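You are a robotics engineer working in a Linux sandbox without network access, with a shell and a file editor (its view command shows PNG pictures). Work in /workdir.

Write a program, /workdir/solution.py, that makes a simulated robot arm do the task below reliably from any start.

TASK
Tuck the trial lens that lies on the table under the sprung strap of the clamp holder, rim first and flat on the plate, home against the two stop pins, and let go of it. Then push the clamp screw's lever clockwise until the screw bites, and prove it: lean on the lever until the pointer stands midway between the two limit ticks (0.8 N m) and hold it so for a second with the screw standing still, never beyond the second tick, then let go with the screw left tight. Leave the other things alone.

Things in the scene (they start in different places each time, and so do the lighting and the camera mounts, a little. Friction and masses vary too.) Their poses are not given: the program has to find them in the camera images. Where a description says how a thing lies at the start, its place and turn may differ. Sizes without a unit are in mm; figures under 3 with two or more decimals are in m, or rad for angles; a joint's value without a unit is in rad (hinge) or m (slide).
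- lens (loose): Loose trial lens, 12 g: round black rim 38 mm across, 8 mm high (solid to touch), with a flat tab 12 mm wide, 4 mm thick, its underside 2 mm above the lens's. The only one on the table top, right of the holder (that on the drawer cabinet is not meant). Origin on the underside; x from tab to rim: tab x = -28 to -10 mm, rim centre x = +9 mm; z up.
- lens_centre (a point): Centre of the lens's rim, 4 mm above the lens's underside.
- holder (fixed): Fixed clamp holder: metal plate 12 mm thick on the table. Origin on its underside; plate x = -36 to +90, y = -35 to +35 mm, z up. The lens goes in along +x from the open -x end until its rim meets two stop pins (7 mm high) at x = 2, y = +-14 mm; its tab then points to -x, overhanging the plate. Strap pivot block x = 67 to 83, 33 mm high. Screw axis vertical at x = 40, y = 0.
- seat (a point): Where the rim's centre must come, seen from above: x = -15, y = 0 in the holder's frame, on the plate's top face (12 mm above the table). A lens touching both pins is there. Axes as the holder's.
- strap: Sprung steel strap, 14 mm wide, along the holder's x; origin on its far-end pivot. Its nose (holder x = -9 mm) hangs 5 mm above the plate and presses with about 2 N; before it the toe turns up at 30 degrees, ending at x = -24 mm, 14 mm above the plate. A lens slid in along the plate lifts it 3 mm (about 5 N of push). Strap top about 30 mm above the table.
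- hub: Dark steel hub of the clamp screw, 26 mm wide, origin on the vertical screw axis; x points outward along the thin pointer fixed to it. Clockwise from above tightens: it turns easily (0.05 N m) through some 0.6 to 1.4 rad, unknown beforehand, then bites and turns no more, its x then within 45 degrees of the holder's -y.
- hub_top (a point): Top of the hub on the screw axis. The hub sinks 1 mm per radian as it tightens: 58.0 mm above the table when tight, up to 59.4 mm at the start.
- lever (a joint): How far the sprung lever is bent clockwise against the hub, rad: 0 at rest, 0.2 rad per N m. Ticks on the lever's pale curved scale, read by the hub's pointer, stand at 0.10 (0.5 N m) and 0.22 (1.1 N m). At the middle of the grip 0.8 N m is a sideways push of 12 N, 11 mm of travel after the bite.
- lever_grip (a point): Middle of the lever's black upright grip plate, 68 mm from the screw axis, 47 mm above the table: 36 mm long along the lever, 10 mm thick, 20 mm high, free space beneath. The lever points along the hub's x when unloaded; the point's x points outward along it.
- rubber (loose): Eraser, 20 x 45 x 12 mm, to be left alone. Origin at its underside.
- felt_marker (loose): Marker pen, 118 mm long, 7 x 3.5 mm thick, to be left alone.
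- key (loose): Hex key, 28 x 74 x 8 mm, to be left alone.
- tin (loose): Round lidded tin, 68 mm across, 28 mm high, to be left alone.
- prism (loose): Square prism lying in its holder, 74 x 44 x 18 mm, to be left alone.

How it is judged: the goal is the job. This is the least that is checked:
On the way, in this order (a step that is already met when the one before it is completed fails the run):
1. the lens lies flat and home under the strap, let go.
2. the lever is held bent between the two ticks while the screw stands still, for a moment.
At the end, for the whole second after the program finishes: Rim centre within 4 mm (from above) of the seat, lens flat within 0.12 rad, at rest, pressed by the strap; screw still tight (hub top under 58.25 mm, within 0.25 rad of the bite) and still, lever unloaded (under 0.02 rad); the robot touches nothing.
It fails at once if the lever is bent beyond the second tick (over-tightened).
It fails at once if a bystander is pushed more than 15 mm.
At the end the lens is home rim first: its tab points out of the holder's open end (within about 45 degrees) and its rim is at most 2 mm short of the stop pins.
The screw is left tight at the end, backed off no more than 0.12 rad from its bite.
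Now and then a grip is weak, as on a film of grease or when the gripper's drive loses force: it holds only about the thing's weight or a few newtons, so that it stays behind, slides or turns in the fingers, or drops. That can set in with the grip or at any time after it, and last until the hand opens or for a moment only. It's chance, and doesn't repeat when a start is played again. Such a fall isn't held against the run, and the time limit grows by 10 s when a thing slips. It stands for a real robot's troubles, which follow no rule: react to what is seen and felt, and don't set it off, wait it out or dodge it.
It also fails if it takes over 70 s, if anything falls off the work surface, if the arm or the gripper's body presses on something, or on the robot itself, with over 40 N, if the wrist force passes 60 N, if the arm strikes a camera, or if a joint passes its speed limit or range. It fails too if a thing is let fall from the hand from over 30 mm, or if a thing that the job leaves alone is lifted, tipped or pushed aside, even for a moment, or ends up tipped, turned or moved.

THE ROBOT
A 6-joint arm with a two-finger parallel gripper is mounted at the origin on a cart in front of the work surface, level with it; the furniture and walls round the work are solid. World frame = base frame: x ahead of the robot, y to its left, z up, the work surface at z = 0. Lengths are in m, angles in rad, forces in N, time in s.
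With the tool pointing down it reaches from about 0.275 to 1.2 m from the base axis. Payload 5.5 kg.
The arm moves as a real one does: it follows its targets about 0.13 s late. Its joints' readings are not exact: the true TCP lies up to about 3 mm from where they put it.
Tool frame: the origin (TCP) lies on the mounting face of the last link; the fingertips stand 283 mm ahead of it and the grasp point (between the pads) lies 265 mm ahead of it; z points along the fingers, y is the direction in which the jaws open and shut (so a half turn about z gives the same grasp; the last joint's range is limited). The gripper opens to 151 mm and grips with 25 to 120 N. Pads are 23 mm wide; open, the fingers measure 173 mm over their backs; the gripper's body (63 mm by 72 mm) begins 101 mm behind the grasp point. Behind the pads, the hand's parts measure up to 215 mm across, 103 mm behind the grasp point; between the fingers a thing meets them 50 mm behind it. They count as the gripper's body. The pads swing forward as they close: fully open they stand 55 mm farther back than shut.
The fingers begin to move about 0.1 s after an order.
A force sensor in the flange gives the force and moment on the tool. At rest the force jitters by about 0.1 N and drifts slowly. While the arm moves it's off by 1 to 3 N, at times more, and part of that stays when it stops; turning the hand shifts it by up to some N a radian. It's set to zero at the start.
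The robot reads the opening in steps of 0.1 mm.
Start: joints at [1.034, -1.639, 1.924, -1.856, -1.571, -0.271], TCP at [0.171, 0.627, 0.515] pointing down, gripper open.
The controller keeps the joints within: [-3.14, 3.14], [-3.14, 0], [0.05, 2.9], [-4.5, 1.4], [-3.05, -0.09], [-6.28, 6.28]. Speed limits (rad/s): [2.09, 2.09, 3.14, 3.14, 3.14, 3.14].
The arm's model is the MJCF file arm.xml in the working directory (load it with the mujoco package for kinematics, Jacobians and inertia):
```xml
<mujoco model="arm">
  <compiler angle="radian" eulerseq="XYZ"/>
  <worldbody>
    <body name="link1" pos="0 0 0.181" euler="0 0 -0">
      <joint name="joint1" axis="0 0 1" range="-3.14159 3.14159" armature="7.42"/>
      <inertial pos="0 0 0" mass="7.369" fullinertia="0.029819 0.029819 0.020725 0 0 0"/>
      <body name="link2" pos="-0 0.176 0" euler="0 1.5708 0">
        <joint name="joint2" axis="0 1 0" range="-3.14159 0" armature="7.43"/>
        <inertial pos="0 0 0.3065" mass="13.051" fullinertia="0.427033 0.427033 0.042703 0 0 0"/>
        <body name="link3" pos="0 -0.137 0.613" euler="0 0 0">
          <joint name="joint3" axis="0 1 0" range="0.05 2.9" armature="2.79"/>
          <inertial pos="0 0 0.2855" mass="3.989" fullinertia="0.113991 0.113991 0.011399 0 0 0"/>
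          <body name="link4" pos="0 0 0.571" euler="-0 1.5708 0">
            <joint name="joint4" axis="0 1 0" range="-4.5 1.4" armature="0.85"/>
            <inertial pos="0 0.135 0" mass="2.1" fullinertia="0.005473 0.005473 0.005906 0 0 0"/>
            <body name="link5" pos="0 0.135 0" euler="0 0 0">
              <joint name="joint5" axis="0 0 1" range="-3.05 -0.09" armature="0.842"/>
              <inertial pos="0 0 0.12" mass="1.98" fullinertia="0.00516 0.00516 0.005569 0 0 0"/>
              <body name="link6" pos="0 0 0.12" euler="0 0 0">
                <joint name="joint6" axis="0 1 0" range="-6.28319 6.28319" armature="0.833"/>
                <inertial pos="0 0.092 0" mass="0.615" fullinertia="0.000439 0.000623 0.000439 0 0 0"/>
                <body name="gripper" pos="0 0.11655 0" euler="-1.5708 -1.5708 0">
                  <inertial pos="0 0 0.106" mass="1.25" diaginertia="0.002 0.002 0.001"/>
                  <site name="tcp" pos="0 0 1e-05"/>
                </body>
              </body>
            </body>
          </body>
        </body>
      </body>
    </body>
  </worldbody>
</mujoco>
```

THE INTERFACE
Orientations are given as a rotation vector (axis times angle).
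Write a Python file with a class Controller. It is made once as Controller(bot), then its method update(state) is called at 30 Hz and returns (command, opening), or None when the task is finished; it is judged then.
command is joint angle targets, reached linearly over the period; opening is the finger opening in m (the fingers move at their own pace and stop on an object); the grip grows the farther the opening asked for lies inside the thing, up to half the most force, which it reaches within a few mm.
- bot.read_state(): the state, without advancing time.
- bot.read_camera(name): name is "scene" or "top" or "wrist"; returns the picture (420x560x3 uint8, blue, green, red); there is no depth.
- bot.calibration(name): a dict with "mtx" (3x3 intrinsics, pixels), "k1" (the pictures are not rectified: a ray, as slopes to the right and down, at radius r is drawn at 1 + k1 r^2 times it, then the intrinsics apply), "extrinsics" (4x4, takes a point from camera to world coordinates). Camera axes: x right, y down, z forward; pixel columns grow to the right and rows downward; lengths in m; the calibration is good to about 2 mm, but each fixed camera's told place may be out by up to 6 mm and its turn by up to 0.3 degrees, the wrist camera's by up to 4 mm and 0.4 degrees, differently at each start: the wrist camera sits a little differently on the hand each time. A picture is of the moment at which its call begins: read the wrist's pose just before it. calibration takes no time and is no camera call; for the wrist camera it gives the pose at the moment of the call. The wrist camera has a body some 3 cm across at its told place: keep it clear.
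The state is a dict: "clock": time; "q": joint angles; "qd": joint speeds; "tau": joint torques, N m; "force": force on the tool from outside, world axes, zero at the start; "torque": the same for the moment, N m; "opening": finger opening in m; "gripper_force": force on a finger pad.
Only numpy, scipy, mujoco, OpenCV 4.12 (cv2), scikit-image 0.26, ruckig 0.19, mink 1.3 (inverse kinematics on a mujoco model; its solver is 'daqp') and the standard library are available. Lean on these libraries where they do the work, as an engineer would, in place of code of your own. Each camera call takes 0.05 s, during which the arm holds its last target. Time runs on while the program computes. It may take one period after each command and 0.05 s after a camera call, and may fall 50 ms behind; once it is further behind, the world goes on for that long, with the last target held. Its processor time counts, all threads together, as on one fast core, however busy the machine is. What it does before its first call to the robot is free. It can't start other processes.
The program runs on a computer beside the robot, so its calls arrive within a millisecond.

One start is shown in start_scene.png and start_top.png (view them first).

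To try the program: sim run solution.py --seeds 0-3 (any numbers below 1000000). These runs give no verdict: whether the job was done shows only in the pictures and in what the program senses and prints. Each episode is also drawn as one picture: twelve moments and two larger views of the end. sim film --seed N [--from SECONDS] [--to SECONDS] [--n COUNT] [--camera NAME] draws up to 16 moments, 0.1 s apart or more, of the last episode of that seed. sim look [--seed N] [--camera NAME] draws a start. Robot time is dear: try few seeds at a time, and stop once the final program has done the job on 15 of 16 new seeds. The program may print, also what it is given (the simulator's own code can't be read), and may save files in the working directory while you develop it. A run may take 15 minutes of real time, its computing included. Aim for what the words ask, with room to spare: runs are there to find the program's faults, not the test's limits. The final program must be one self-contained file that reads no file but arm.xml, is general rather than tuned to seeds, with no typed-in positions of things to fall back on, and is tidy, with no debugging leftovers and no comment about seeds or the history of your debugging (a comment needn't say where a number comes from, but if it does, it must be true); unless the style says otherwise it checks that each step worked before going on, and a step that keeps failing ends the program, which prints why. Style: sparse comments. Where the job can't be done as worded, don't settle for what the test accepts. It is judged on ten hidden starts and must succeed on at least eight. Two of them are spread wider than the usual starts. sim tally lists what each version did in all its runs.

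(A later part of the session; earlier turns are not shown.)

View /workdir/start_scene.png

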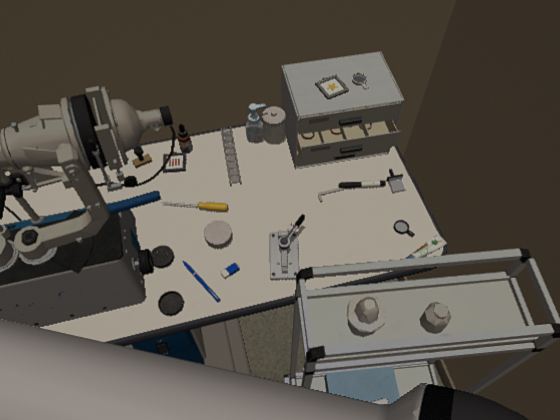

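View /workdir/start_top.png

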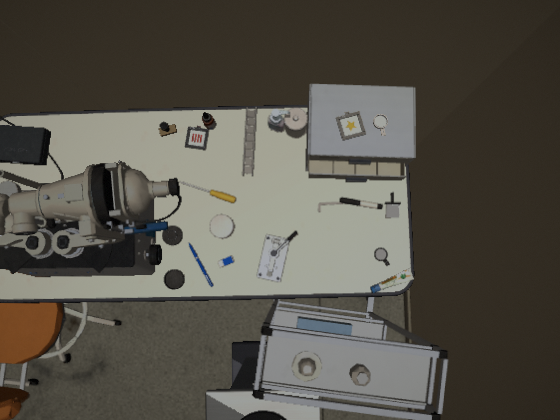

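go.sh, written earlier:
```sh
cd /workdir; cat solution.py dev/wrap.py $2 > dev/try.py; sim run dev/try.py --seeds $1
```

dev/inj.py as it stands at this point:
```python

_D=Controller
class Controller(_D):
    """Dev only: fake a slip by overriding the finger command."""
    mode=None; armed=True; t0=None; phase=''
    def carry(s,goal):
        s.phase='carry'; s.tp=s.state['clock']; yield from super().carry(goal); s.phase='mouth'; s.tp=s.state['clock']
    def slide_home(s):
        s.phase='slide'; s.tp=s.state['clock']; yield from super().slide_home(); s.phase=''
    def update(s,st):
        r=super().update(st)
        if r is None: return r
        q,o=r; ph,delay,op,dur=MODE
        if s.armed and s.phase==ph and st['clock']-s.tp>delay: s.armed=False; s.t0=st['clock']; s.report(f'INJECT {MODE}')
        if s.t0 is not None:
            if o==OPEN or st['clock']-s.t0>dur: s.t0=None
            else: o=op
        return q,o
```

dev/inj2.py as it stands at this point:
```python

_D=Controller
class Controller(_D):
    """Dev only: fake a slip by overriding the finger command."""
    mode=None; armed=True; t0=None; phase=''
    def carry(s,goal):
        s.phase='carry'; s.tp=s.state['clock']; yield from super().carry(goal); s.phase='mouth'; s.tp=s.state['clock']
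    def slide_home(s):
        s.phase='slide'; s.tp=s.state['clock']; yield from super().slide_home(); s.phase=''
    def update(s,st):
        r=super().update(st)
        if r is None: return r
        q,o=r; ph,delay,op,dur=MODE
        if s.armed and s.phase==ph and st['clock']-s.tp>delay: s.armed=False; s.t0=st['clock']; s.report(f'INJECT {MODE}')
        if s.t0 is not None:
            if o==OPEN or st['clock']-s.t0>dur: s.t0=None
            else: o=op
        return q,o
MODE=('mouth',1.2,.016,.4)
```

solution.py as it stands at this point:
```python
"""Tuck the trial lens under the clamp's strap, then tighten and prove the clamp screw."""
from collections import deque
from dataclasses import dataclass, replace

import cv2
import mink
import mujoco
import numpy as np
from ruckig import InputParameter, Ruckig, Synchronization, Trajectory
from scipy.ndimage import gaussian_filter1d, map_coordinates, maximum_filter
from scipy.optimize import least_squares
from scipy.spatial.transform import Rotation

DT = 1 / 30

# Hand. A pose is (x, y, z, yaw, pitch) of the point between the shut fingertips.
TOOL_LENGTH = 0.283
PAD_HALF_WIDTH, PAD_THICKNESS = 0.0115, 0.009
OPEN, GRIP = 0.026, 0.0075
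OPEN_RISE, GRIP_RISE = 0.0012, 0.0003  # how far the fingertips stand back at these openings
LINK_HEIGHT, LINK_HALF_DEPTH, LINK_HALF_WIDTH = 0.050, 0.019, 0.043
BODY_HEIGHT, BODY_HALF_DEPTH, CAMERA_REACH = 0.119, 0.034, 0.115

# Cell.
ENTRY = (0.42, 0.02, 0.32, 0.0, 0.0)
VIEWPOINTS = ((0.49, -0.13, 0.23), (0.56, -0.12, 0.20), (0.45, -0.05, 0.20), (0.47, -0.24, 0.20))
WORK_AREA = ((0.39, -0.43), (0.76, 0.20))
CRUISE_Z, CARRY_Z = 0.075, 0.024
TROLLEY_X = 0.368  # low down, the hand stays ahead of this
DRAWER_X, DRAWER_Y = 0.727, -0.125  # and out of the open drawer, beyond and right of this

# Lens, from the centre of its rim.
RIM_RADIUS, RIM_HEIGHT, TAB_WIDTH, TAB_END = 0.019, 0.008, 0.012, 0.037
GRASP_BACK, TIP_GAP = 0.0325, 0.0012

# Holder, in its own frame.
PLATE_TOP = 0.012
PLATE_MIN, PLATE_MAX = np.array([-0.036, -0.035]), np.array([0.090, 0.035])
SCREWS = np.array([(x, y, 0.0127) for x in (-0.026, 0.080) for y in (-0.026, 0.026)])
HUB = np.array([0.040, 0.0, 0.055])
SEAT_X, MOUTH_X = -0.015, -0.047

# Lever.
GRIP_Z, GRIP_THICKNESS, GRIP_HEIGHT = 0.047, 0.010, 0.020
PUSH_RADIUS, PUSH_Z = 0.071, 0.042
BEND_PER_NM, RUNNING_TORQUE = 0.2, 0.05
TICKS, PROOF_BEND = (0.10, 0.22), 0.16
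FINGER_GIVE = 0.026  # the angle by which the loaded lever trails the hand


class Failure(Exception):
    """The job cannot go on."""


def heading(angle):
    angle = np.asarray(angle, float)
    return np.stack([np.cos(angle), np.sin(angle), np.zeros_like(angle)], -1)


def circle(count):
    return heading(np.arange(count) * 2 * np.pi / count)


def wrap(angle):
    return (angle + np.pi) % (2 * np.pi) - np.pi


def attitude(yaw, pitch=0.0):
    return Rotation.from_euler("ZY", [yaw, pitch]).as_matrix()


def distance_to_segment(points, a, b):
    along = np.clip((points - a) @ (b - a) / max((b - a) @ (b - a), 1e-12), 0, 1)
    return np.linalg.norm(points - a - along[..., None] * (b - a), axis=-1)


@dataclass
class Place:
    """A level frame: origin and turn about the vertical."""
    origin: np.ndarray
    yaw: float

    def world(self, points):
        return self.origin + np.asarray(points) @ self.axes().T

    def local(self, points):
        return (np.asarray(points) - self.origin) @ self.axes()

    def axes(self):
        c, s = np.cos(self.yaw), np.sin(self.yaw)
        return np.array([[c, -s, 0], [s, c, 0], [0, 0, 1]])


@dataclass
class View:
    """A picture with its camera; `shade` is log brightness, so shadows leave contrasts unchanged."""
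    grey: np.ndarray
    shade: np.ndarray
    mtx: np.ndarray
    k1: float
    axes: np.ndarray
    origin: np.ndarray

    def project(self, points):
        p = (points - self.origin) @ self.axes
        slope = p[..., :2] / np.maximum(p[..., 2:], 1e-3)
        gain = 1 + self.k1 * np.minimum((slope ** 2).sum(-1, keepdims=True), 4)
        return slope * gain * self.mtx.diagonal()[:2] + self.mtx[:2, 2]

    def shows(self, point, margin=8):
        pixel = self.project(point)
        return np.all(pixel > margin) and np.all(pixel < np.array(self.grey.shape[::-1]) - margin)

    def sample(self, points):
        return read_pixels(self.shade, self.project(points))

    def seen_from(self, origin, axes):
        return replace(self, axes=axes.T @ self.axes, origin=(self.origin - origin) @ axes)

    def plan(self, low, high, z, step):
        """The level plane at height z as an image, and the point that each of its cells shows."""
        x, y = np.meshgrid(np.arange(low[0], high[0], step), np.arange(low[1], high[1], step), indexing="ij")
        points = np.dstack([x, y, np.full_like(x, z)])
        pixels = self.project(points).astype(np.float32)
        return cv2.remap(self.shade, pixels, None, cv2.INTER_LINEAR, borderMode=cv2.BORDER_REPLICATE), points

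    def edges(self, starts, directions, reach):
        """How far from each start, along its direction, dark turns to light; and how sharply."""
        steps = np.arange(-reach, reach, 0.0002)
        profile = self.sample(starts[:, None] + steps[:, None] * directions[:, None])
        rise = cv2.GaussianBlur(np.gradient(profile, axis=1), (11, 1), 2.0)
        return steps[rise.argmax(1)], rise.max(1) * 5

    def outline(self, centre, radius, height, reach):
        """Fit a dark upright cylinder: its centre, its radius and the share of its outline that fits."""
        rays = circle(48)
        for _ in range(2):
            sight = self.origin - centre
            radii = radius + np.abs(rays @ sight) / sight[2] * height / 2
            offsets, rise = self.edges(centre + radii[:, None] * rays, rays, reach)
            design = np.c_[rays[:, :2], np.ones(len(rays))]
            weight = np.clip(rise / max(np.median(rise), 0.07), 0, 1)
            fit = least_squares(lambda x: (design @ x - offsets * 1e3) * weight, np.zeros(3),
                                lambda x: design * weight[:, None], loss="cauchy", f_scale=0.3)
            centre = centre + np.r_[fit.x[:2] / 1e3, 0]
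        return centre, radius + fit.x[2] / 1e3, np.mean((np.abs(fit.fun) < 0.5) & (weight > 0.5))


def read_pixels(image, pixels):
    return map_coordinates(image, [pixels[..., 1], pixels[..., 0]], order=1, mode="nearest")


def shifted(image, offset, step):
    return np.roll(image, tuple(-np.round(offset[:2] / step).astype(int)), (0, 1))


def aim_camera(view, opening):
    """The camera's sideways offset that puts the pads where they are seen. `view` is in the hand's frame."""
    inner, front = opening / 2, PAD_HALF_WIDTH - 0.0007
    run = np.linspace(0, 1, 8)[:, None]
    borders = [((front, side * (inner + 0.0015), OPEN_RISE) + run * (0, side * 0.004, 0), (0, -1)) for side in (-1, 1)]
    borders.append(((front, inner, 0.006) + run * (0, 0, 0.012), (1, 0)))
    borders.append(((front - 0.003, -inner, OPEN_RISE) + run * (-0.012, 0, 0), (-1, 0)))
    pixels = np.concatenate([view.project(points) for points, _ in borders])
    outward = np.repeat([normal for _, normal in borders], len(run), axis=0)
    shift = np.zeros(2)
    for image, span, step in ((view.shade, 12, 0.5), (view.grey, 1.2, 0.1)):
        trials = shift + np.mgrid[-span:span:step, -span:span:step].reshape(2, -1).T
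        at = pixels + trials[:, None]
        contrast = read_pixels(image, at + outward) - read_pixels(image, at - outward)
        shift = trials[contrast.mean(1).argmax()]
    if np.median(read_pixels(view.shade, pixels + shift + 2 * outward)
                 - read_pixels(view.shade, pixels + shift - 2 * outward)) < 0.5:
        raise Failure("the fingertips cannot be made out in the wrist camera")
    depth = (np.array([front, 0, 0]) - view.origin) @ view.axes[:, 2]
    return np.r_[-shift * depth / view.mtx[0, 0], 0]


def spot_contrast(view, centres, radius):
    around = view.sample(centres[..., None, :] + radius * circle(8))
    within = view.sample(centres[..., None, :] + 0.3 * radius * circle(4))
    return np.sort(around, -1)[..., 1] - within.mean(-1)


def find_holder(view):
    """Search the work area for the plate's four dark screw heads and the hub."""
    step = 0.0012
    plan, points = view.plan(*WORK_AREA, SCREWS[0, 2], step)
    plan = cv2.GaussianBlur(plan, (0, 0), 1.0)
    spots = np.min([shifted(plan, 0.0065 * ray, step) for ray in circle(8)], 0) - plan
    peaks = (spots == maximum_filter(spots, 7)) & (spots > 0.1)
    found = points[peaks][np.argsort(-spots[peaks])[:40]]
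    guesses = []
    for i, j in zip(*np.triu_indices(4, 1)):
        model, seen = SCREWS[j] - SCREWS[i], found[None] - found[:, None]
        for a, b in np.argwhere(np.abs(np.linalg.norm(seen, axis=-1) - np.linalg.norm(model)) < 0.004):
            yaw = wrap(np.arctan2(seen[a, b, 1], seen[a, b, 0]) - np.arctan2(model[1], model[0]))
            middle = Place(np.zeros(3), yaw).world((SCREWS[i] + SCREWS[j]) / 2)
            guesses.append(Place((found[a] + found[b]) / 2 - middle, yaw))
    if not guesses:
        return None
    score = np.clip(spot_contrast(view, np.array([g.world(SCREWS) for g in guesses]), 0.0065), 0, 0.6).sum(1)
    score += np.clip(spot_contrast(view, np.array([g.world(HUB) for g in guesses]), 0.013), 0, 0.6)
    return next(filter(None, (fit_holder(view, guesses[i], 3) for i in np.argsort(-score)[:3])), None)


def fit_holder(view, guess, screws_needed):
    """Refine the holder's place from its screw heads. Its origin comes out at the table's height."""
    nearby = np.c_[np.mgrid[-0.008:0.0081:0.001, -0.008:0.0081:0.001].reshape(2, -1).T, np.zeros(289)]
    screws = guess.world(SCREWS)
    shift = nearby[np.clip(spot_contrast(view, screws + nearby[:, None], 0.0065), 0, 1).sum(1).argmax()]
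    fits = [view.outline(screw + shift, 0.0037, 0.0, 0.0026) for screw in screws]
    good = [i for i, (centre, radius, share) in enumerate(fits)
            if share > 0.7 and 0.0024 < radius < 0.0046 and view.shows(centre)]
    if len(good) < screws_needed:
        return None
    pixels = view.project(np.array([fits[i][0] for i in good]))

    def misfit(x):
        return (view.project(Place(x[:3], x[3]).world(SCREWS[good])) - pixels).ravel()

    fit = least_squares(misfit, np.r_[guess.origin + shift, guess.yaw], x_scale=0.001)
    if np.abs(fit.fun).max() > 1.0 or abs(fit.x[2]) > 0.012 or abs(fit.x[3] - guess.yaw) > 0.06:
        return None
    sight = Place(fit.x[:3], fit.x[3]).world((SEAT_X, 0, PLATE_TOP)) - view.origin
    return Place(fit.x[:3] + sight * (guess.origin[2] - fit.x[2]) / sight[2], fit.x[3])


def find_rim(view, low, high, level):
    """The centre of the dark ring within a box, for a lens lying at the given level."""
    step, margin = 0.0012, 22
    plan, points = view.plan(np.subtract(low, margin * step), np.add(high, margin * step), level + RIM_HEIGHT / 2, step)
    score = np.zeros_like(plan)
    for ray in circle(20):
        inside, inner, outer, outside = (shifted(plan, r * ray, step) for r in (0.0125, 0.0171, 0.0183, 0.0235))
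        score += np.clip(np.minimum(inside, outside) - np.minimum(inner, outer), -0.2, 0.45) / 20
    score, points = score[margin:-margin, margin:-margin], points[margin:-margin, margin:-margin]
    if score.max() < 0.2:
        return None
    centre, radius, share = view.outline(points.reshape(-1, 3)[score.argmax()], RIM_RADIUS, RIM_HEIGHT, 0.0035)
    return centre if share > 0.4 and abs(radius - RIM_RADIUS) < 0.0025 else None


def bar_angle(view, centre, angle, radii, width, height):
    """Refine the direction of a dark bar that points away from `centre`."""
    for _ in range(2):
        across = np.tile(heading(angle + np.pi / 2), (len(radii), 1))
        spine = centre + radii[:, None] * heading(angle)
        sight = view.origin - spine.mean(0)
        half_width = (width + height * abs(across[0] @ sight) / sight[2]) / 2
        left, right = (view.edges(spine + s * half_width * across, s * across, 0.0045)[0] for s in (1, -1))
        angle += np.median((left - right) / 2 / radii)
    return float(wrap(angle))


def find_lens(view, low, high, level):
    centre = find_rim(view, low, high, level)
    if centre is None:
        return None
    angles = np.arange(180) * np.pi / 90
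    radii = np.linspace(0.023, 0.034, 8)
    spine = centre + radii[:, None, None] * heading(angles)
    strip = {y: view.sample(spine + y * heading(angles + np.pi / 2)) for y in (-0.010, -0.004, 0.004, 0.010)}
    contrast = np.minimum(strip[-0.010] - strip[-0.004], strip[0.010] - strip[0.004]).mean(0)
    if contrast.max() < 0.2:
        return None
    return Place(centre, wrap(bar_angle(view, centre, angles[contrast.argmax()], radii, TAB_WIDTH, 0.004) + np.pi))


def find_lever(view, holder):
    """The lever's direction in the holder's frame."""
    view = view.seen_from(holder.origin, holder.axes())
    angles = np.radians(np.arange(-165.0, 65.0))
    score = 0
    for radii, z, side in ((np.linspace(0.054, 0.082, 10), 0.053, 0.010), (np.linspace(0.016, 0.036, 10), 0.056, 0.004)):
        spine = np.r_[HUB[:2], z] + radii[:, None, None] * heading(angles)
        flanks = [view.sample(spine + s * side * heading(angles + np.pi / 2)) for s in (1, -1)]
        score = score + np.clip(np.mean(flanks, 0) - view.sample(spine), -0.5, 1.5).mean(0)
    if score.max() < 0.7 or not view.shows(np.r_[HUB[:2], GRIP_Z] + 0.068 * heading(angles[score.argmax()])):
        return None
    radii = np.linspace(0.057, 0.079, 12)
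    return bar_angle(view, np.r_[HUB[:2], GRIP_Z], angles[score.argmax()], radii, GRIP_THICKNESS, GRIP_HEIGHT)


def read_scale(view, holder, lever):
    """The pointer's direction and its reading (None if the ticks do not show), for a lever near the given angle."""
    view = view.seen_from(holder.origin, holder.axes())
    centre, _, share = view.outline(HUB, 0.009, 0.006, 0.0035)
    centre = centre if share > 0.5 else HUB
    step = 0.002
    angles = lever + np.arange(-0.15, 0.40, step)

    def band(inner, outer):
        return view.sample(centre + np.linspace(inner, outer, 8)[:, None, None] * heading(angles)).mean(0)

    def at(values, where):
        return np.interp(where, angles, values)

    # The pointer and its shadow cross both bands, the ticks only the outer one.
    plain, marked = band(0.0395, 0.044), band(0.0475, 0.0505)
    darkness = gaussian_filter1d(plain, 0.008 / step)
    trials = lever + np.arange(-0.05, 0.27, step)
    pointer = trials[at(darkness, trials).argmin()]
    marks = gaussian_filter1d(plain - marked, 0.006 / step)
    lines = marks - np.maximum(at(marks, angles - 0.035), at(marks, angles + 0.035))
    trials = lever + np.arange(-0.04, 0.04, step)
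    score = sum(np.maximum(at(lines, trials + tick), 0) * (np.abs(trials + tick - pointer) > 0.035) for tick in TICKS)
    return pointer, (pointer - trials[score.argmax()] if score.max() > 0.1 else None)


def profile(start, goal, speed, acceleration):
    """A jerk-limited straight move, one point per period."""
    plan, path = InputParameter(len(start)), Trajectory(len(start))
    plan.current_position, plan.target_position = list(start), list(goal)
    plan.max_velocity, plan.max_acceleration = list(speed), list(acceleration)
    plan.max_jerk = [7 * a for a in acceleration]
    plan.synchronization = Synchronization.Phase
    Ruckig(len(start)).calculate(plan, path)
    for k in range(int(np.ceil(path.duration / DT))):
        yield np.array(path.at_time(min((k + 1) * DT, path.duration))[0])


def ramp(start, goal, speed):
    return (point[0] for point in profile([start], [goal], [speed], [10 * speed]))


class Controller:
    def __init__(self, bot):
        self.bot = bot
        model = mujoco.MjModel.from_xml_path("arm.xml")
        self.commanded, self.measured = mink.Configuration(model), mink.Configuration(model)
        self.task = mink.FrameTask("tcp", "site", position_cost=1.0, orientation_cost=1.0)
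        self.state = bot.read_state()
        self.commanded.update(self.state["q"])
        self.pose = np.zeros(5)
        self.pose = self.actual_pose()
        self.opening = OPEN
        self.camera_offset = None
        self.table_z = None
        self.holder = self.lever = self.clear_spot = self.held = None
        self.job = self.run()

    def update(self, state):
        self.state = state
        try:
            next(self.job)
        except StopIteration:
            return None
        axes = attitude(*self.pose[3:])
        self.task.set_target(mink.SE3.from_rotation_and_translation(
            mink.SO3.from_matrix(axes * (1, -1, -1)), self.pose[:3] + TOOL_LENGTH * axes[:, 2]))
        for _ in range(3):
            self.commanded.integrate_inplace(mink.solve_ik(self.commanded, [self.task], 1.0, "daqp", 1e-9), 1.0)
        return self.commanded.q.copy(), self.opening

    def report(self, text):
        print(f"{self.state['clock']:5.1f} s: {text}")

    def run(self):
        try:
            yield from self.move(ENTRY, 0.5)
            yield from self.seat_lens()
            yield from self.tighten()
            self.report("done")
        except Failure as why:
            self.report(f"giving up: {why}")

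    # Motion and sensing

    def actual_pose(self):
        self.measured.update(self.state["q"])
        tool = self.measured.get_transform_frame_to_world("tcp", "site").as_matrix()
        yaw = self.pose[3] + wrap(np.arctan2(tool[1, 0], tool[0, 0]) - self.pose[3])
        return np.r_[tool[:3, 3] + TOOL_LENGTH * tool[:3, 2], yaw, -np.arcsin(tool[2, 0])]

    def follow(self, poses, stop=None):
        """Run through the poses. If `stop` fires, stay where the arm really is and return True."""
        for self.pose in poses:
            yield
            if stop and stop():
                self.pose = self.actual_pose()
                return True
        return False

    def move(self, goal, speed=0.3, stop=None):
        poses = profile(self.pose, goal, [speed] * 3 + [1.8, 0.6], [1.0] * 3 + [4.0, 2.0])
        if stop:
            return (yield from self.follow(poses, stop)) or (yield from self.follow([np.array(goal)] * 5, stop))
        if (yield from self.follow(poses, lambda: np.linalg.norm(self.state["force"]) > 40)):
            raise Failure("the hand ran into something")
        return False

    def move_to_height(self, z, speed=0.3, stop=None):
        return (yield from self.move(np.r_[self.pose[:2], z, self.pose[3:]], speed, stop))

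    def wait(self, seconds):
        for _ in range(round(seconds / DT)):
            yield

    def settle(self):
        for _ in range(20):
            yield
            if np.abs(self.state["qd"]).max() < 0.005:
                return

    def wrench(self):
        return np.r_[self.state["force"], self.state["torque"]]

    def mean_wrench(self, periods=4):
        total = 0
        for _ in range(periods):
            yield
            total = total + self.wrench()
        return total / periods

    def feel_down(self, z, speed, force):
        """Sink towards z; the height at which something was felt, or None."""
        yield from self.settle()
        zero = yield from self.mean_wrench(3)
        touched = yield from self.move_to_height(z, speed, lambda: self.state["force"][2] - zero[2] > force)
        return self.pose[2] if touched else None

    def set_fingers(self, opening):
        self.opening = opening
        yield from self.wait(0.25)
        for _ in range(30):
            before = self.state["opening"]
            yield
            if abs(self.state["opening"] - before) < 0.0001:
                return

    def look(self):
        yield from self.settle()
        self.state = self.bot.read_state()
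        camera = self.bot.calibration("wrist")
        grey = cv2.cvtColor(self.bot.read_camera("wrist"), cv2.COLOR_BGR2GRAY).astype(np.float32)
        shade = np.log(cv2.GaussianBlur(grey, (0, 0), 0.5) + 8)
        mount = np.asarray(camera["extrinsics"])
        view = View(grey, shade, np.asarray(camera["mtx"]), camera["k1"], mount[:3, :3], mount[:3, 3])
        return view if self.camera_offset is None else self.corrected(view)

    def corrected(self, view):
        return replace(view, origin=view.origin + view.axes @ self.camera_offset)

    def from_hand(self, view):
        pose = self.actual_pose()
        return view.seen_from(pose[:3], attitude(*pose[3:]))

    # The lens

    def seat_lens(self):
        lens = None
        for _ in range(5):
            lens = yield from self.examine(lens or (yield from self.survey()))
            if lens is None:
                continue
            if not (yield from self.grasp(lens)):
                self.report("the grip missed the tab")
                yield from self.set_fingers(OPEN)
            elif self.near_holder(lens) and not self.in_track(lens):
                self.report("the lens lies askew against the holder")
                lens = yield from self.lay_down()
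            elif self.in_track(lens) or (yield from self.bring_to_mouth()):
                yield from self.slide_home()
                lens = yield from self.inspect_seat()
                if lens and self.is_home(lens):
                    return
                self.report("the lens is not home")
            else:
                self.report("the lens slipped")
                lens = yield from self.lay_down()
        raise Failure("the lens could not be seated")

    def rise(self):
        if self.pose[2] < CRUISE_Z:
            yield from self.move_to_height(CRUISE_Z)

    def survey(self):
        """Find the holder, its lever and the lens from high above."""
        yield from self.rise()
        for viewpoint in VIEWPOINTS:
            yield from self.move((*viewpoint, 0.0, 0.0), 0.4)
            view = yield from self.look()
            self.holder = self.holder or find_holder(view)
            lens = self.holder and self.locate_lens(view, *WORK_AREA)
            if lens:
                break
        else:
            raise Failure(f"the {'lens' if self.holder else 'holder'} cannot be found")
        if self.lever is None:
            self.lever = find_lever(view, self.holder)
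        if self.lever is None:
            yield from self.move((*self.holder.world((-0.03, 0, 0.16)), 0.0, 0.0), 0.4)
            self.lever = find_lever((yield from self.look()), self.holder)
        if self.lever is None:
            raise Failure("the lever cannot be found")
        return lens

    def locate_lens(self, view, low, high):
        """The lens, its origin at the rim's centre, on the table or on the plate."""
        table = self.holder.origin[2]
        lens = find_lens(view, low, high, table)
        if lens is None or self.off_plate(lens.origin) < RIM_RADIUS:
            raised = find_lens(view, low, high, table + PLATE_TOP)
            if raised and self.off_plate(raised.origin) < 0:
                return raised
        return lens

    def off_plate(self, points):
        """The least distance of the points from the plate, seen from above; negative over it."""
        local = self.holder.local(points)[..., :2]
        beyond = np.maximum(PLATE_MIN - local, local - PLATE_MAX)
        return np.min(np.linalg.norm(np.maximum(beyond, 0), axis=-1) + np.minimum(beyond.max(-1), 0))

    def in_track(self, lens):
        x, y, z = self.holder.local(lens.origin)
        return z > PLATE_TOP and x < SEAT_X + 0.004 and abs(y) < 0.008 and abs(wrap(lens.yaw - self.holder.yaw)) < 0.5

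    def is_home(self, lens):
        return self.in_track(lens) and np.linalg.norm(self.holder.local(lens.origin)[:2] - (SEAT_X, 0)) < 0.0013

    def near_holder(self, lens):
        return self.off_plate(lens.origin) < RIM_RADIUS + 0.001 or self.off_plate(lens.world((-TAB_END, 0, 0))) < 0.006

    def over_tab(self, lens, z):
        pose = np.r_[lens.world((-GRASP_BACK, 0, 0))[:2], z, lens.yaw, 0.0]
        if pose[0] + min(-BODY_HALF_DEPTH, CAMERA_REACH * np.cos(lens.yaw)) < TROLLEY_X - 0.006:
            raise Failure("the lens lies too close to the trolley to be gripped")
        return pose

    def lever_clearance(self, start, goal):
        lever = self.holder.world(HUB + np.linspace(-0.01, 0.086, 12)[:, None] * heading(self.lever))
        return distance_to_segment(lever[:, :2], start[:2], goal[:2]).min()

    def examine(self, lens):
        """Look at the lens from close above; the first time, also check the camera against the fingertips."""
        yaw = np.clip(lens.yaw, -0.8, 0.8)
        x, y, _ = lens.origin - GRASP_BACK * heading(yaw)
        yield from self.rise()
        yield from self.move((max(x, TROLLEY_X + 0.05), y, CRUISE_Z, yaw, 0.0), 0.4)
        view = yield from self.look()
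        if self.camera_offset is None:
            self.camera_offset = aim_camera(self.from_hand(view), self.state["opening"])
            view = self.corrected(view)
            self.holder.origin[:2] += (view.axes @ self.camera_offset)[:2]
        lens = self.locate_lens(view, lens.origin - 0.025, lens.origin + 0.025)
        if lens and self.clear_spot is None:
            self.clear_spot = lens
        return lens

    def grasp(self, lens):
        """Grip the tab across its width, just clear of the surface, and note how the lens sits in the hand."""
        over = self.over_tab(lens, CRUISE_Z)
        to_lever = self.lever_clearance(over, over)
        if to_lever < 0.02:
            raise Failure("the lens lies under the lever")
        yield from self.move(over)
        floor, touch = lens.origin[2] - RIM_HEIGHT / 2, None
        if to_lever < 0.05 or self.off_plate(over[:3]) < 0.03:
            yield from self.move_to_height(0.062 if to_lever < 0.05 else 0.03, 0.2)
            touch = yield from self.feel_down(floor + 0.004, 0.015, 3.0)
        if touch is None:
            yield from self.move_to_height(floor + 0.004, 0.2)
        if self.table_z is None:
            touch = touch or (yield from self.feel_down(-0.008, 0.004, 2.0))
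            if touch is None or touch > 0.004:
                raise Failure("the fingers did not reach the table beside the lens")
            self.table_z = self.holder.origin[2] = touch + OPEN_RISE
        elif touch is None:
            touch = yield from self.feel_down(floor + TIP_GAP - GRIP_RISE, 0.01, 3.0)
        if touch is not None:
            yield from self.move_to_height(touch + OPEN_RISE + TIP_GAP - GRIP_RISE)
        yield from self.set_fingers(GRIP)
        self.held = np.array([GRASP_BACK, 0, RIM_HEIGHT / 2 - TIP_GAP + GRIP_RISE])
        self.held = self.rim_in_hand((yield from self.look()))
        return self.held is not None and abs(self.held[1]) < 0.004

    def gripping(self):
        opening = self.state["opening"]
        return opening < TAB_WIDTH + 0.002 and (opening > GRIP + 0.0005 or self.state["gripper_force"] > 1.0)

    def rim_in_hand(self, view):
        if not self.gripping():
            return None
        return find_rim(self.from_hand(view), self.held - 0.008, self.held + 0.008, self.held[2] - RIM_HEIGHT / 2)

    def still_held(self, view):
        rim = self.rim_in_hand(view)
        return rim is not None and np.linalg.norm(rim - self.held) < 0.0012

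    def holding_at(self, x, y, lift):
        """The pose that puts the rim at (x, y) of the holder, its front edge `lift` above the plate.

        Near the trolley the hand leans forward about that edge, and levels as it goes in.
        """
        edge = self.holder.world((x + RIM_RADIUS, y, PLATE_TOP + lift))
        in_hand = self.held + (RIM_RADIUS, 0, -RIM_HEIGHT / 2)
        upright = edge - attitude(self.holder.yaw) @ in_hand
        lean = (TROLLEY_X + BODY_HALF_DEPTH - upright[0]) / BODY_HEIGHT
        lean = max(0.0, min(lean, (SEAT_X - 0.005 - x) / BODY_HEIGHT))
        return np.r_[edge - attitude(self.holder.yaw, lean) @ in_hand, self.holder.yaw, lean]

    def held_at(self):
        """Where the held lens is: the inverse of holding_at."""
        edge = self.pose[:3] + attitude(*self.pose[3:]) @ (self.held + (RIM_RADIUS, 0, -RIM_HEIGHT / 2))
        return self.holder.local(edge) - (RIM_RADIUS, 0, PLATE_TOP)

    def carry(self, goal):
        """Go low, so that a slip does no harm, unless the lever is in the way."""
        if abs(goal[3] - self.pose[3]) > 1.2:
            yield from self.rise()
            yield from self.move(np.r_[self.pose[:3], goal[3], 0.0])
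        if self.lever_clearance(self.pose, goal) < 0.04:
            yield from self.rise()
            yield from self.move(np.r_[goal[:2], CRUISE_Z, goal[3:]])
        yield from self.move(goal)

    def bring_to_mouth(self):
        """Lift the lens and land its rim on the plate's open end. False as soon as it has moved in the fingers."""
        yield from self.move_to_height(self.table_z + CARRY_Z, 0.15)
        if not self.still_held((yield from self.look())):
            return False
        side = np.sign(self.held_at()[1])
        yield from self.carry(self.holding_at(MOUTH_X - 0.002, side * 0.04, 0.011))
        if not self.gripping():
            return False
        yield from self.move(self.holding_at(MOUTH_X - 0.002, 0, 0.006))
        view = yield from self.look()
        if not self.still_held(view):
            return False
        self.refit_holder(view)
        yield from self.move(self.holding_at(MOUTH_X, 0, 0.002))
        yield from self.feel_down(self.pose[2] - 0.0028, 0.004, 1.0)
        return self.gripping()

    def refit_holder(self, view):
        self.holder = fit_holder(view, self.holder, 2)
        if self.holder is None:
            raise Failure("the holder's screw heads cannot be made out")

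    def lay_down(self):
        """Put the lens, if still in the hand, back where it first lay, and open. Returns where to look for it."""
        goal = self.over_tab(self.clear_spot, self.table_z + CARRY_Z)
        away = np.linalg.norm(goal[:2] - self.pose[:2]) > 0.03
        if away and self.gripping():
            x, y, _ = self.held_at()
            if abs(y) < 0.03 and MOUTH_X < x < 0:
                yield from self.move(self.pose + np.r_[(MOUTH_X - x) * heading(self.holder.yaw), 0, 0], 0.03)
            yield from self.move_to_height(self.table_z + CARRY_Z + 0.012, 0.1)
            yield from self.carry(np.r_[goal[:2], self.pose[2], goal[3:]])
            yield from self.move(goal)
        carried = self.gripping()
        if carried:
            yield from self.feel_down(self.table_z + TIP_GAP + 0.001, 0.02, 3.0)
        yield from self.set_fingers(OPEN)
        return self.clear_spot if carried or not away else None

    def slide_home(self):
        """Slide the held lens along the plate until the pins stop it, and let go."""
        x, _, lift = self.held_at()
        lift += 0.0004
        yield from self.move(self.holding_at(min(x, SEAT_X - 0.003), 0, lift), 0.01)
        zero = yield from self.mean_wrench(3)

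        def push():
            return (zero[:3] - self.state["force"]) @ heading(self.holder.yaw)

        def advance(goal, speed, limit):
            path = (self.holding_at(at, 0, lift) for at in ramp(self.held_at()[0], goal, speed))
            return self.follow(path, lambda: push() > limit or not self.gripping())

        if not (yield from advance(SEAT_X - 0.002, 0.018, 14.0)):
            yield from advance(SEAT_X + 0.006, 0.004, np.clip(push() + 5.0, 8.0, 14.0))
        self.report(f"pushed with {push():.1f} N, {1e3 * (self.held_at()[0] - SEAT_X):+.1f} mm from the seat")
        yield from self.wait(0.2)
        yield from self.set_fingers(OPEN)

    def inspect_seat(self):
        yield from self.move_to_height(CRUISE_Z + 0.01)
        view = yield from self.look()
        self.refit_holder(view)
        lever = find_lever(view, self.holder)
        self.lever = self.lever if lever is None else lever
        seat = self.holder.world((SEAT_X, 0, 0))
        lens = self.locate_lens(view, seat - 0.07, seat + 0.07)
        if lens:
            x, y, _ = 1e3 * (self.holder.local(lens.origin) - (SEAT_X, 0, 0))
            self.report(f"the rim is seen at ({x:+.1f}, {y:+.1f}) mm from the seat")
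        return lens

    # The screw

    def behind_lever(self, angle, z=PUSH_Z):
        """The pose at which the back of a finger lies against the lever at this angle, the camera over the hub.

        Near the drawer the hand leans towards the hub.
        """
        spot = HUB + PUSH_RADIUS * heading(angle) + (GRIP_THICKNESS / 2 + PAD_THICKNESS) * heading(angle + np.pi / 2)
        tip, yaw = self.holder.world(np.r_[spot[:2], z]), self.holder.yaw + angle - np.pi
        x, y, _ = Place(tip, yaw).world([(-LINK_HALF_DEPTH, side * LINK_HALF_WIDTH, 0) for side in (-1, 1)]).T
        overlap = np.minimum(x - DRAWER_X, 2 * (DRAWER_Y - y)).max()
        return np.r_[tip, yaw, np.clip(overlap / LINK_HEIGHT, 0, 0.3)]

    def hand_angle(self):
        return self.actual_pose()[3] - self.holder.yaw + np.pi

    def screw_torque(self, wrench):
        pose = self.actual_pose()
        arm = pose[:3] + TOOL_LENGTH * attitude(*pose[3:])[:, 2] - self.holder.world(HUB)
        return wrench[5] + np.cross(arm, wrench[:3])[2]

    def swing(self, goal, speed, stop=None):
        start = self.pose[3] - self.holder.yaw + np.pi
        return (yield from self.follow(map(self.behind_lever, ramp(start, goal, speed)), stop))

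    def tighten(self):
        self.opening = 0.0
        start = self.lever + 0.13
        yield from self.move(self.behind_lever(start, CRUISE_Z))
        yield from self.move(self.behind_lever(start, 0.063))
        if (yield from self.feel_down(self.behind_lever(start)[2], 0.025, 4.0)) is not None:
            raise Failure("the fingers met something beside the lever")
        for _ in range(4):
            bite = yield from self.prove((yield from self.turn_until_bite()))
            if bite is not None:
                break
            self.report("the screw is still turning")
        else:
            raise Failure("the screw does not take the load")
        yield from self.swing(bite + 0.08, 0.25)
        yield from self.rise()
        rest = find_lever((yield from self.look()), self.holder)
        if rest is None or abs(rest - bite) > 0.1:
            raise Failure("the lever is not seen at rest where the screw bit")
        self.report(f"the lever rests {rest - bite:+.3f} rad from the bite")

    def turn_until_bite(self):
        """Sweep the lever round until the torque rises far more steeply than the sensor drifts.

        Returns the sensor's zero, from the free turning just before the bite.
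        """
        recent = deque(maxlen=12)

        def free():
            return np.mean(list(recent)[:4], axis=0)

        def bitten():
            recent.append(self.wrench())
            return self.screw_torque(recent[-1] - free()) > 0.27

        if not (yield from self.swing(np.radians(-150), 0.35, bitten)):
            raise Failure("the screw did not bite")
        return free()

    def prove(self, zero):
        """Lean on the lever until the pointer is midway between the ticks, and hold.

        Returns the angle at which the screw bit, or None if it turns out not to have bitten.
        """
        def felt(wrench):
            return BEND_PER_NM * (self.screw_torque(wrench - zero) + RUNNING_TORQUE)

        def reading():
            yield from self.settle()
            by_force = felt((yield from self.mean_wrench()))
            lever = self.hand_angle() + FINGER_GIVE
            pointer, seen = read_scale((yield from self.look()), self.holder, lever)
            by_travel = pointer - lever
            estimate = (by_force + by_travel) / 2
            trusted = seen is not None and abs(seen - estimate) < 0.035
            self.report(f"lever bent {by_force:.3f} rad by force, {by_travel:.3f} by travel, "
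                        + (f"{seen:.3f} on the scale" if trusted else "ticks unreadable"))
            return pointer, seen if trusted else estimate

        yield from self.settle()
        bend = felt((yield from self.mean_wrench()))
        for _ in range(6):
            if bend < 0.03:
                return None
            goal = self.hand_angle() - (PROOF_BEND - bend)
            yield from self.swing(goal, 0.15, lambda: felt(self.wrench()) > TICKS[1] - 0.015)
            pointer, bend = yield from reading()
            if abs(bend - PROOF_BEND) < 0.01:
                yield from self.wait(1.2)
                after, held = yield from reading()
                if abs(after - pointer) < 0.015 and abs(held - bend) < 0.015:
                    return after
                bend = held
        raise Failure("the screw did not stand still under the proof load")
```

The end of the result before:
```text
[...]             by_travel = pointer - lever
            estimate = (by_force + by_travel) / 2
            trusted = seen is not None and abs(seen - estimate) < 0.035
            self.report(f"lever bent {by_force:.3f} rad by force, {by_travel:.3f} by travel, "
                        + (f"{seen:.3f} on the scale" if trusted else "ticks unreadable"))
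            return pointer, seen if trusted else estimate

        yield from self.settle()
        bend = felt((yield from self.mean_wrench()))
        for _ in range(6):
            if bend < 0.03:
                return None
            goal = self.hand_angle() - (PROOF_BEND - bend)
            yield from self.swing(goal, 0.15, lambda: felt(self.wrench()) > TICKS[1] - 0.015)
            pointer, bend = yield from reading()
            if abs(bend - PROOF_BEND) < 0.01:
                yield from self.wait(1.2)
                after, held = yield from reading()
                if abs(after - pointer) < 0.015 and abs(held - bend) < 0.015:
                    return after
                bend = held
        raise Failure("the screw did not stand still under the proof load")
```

```bash
cd /workdir; python - <<'E'
s=open('solution.py').read()
def between(a,b,new):
    global s
    i=s.index(a); j=s.index(b,i) if b else len(s); s=s[:i]+new+s[j:]
between("        for _ in range(4):\n            bite =","        rest = find_lever(",'''        try:
            bite = yield from self.turn_and_prove()
        except Failure:
            yield from self.leave_lever()
            raise
        yield from self.leave_lever()
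''')
s=s.replace('''    def turn_until_bite(self):''','''    def leave_lever(self):
        yield from self.swing(self.hand_angle() + PROOF_BEND + 0.1, 0.25)
        yield from self.rise()

    def turn_and_prove(self):
        for _ in range(4):
            bite = yield from self.prove((yield from self.turn_until_bite()))
            if bite is not None:
                return bite
            self.report("the screw is still turning")
        raise Failure("the screw does not take the load")

    def turn_until_bite(self):''')
s=s.replace('''    for radii, z, side in ((np.linspace(0.054, 0.082, 10), 0.053, 0.010), (np.linspace(0.016, 0.036, 10), 0.056, 0.004)):
''','''    grip, pointer = (np.linspace(0.054, 0.082, 10), 0.053, 0.010), (np.linspace(0.016, 0.036, 10), 0.056, 0.004)
    for radii, z, side in (grip, pointer):
''')
open('solution.py','w').write(s)
s=open('dev/inj.py').read()
s=s.replace("    def slide_home(s):","    def bring_to_mouth(s):\n        s.phase='lift'; s.tp=s.state['clock']; return (yield from super().bring_to_mouth())\n    def slide_home(s):")
open('dev/inj.py','w').write(s)
E
i=0; for m in "('lift',0.2,.0114,20)" "('mouth',1.2,.016,.4)" "('slide',1.25,.016,20)"; do (cat dev/inj.py; echo "MODE=$m") > dev/inj$i.py; i=$((i+1)); done
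bash dev/go.sh 6 dev/inj0.py; bash dev/go.sh 9 dev/inj1.py; bash dev/go.sh 23 dev/inj2.py
```

```text
seed 6: ran (38.25 s)
  peaks (forces smoothed over 0.04 s; joint_speed as a share of its limit): {'wrist_N': 16.45, 'joint_speed': 0.68}
  printed:
      8.1 s:   in hand [ 3.177e+01 -3.000e-02  3.100e+00] op 0.0082 f 24.9
      8.3 s: INJECT ('lift', 0.2, 0.0114, 20)
      8.9 s:   in hand [36.78  2.83  3.1 ] op 0.0113 f 0.0
      8.9 s: the lens slipped
     14.4 s:   in hand [32.36  0.06  3.1 ] op 0.0082 f 24.7
     15.2 s:   in hand [32.56  0.13  3.1 ] op 0.0082 f 24.4
     17.2 s:   in hand [33.44  0.47  3.1 ] op 0.0082 f 24.3
     17.2 s:   holder [ 0.5641 -0.0367 -0.0014] 0.211 d [1.4 0.6 0. ] off [0.2 0.1 0. ]
     21.4 s: pushed with 8.8 N, +0.1 mm from the seat
     22.9 s:   holder [ 0.5638 -0.0375 -0.0014] 0.212 d [-0.3 -0.7  0. ] off [0.2 0.1 0. ]
     22.9 s: the rim is seen at (+0.1, -0.0) mm from the seat
     32.4 s: lever bent 0.143 rad by force, 0.138 by travel, 0.138 on the scale
     33.3 s: lever bent 0.168 rad by force, 0.158 by travel, 0.162 on the scale
     34.7 s: lever bent 0.172 rad by force, 0.158 by travel, 0.162 on the scale
     36.9 s: the lever rests +0.003 rad from the bite
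     36.9 s: done
    log 20 2477
seed 6 drawn, picture: /workdir/pics/film_23_6.png
1 run
seed 9: ran (51.65 s)
  peaks (forces smoothed over 0.04 s; joint_speed as a share of its limit): {'wrist_N': 11.25, 'joint_speed': 0.68}
  printed:
      8.1 s:   in hand [31.87  0.39  3.1 ] op 0.0082 f 24.9
      8.9 s:   in hand [31.97  0.41  3.1 ] op 0.0082 f 24.6
     11.1 s:   in hand [31.96  0.4   3.1 ] op 0.0082 f 24.6
     11.1 s:   holder [ 0.546   0.0446 -0.0013] -0.054 d [1.1 1.5 0. ] off [-0.7  1.   0. ]
     11.5 s: INJECT ('mouth', 1.2, 0.016, 0.4)
     12.7 s: the lens slipped
     18.9 s:   in hand [30.83 -0.22  3.1 ] op 0.0082 f 24.2
     18.9 s: the lens lies askew against the holder
     26.8 s:   in hand [32.16  0.43  3.1 ] op 0.0082 f 24.8
     27.6 s:   in hand [32.24  0.45  3.1 ] op 0.0082 f 24.5
     29.8 s:   in hand [32.34  0.43  3.1 ] op 0.0082 f 24.5
     29.8 s:   holder [ 0.5461  0.0445 -0.0013] -0.055 d [ 0.1 -0.1  0. ] off [-0.7  1.   0. ]
     34.2 s: pushed with 8.2 N, +0.2 mm from the seat
     35.7 s:   holder [ 0.5464  0.0438 -0.0013] -0.052 d [ 0.3 -0.8  0. ] off [-0.7  1.   0. ]
     35.7 s: the rim is seen at (+0.0, -0.1) mm from the seat
     45.9 s: lever bent 0.140 rad by force, 0.158 by travel, 0.142 on the scale
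     46.7 s: lever bent 0.149 rad by force, 0.176 by travel, 0.156 on the scale
     48.1 s: lever bent 0.147 rad by force, 0.176 by travel, 0.154 on the scale
     50.3 s: the lever rests -0.019 rad from the bite
     50.3 s: done
    log 21 2500
seed 9 drawn, picture: /workdir/pics/film_24_9.png
1 run
seed 23: ran (41.9 s)
  peaks (forces smoothed over 0.04 s; joint_speed as a share of its limit): {'wrist_N': 11.56, 'joint_speed': 0.68}
  printed:
      8.1 s:   in hand [31.97 -0.04  3.1 ] op 0.0082 f 24.9
      8.9 s:   in hand None op 0.0076 f 0.0
      8.9 s: the lens slipped
     12.5 s:   in hand [32.32 -0.1   3.1 ] op 0.0082 f 24.9
     13.3 s:   in hand [3.24e+01 2.00e-02 3.10e+00] op 0.0082 f 24.5
     15.1 s:   in hand [32.35 -0.05  3.1 ] op 0.0082 f 24.5
     15.1 s:   holder [ 0.5184 -0.0874 -0.0014] -0.181 d [2.  2.3 0. ] off [ 0.6 -1.5  0. ]
     17.6 s: INJECT ('slide', 1.25, 0.016, 20)
     17.8 s: pushed with 0.7 N, -14.9 mm from the seat
     19.3 s:   holder [ 0.518  -0.0881 -0.0014] -0.183 d [-0.4 -0.7 -0. ] off [ 0.6 -1.5  0. ]
     19.3 s: the rim is seen at (-18.8, -0.3) mm from the seat
     19.3 s: the lens is not home
     22.2 s:   in hand [32.26 -0.13  3.1 ] op 0.0082 f 24.8
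     24.9 s: pushed with 8.5 N, +0.1 mm from the seat
     26.4 s:   holder [ 0.518  -0.0882 -0.0014] -0.182 d [-0.1 -0.1  0. ] off [ 0.6 -1.5  0. ]
     26.4 s: the rim is seen at (-0.0, -0.3) mm from the seat
     36.1 s: lever bent 0.141 rad by force, 0.142 by travel, 0.136 on the scale
     36.9 s: lever bent 0.159 rad by force, 0.164 by travel, 0.158 on the scale
     38.4 s: lever bent 0.161 rad by force, 0.164 by travel, 0.158 on the scale
     40.5 s: the lever rests -0.003 rad from the bite
     40.5 s: done
    log 22 2521
seed 23 drawn, picture: /workdir/pics/film_25_23.png
1 run
```

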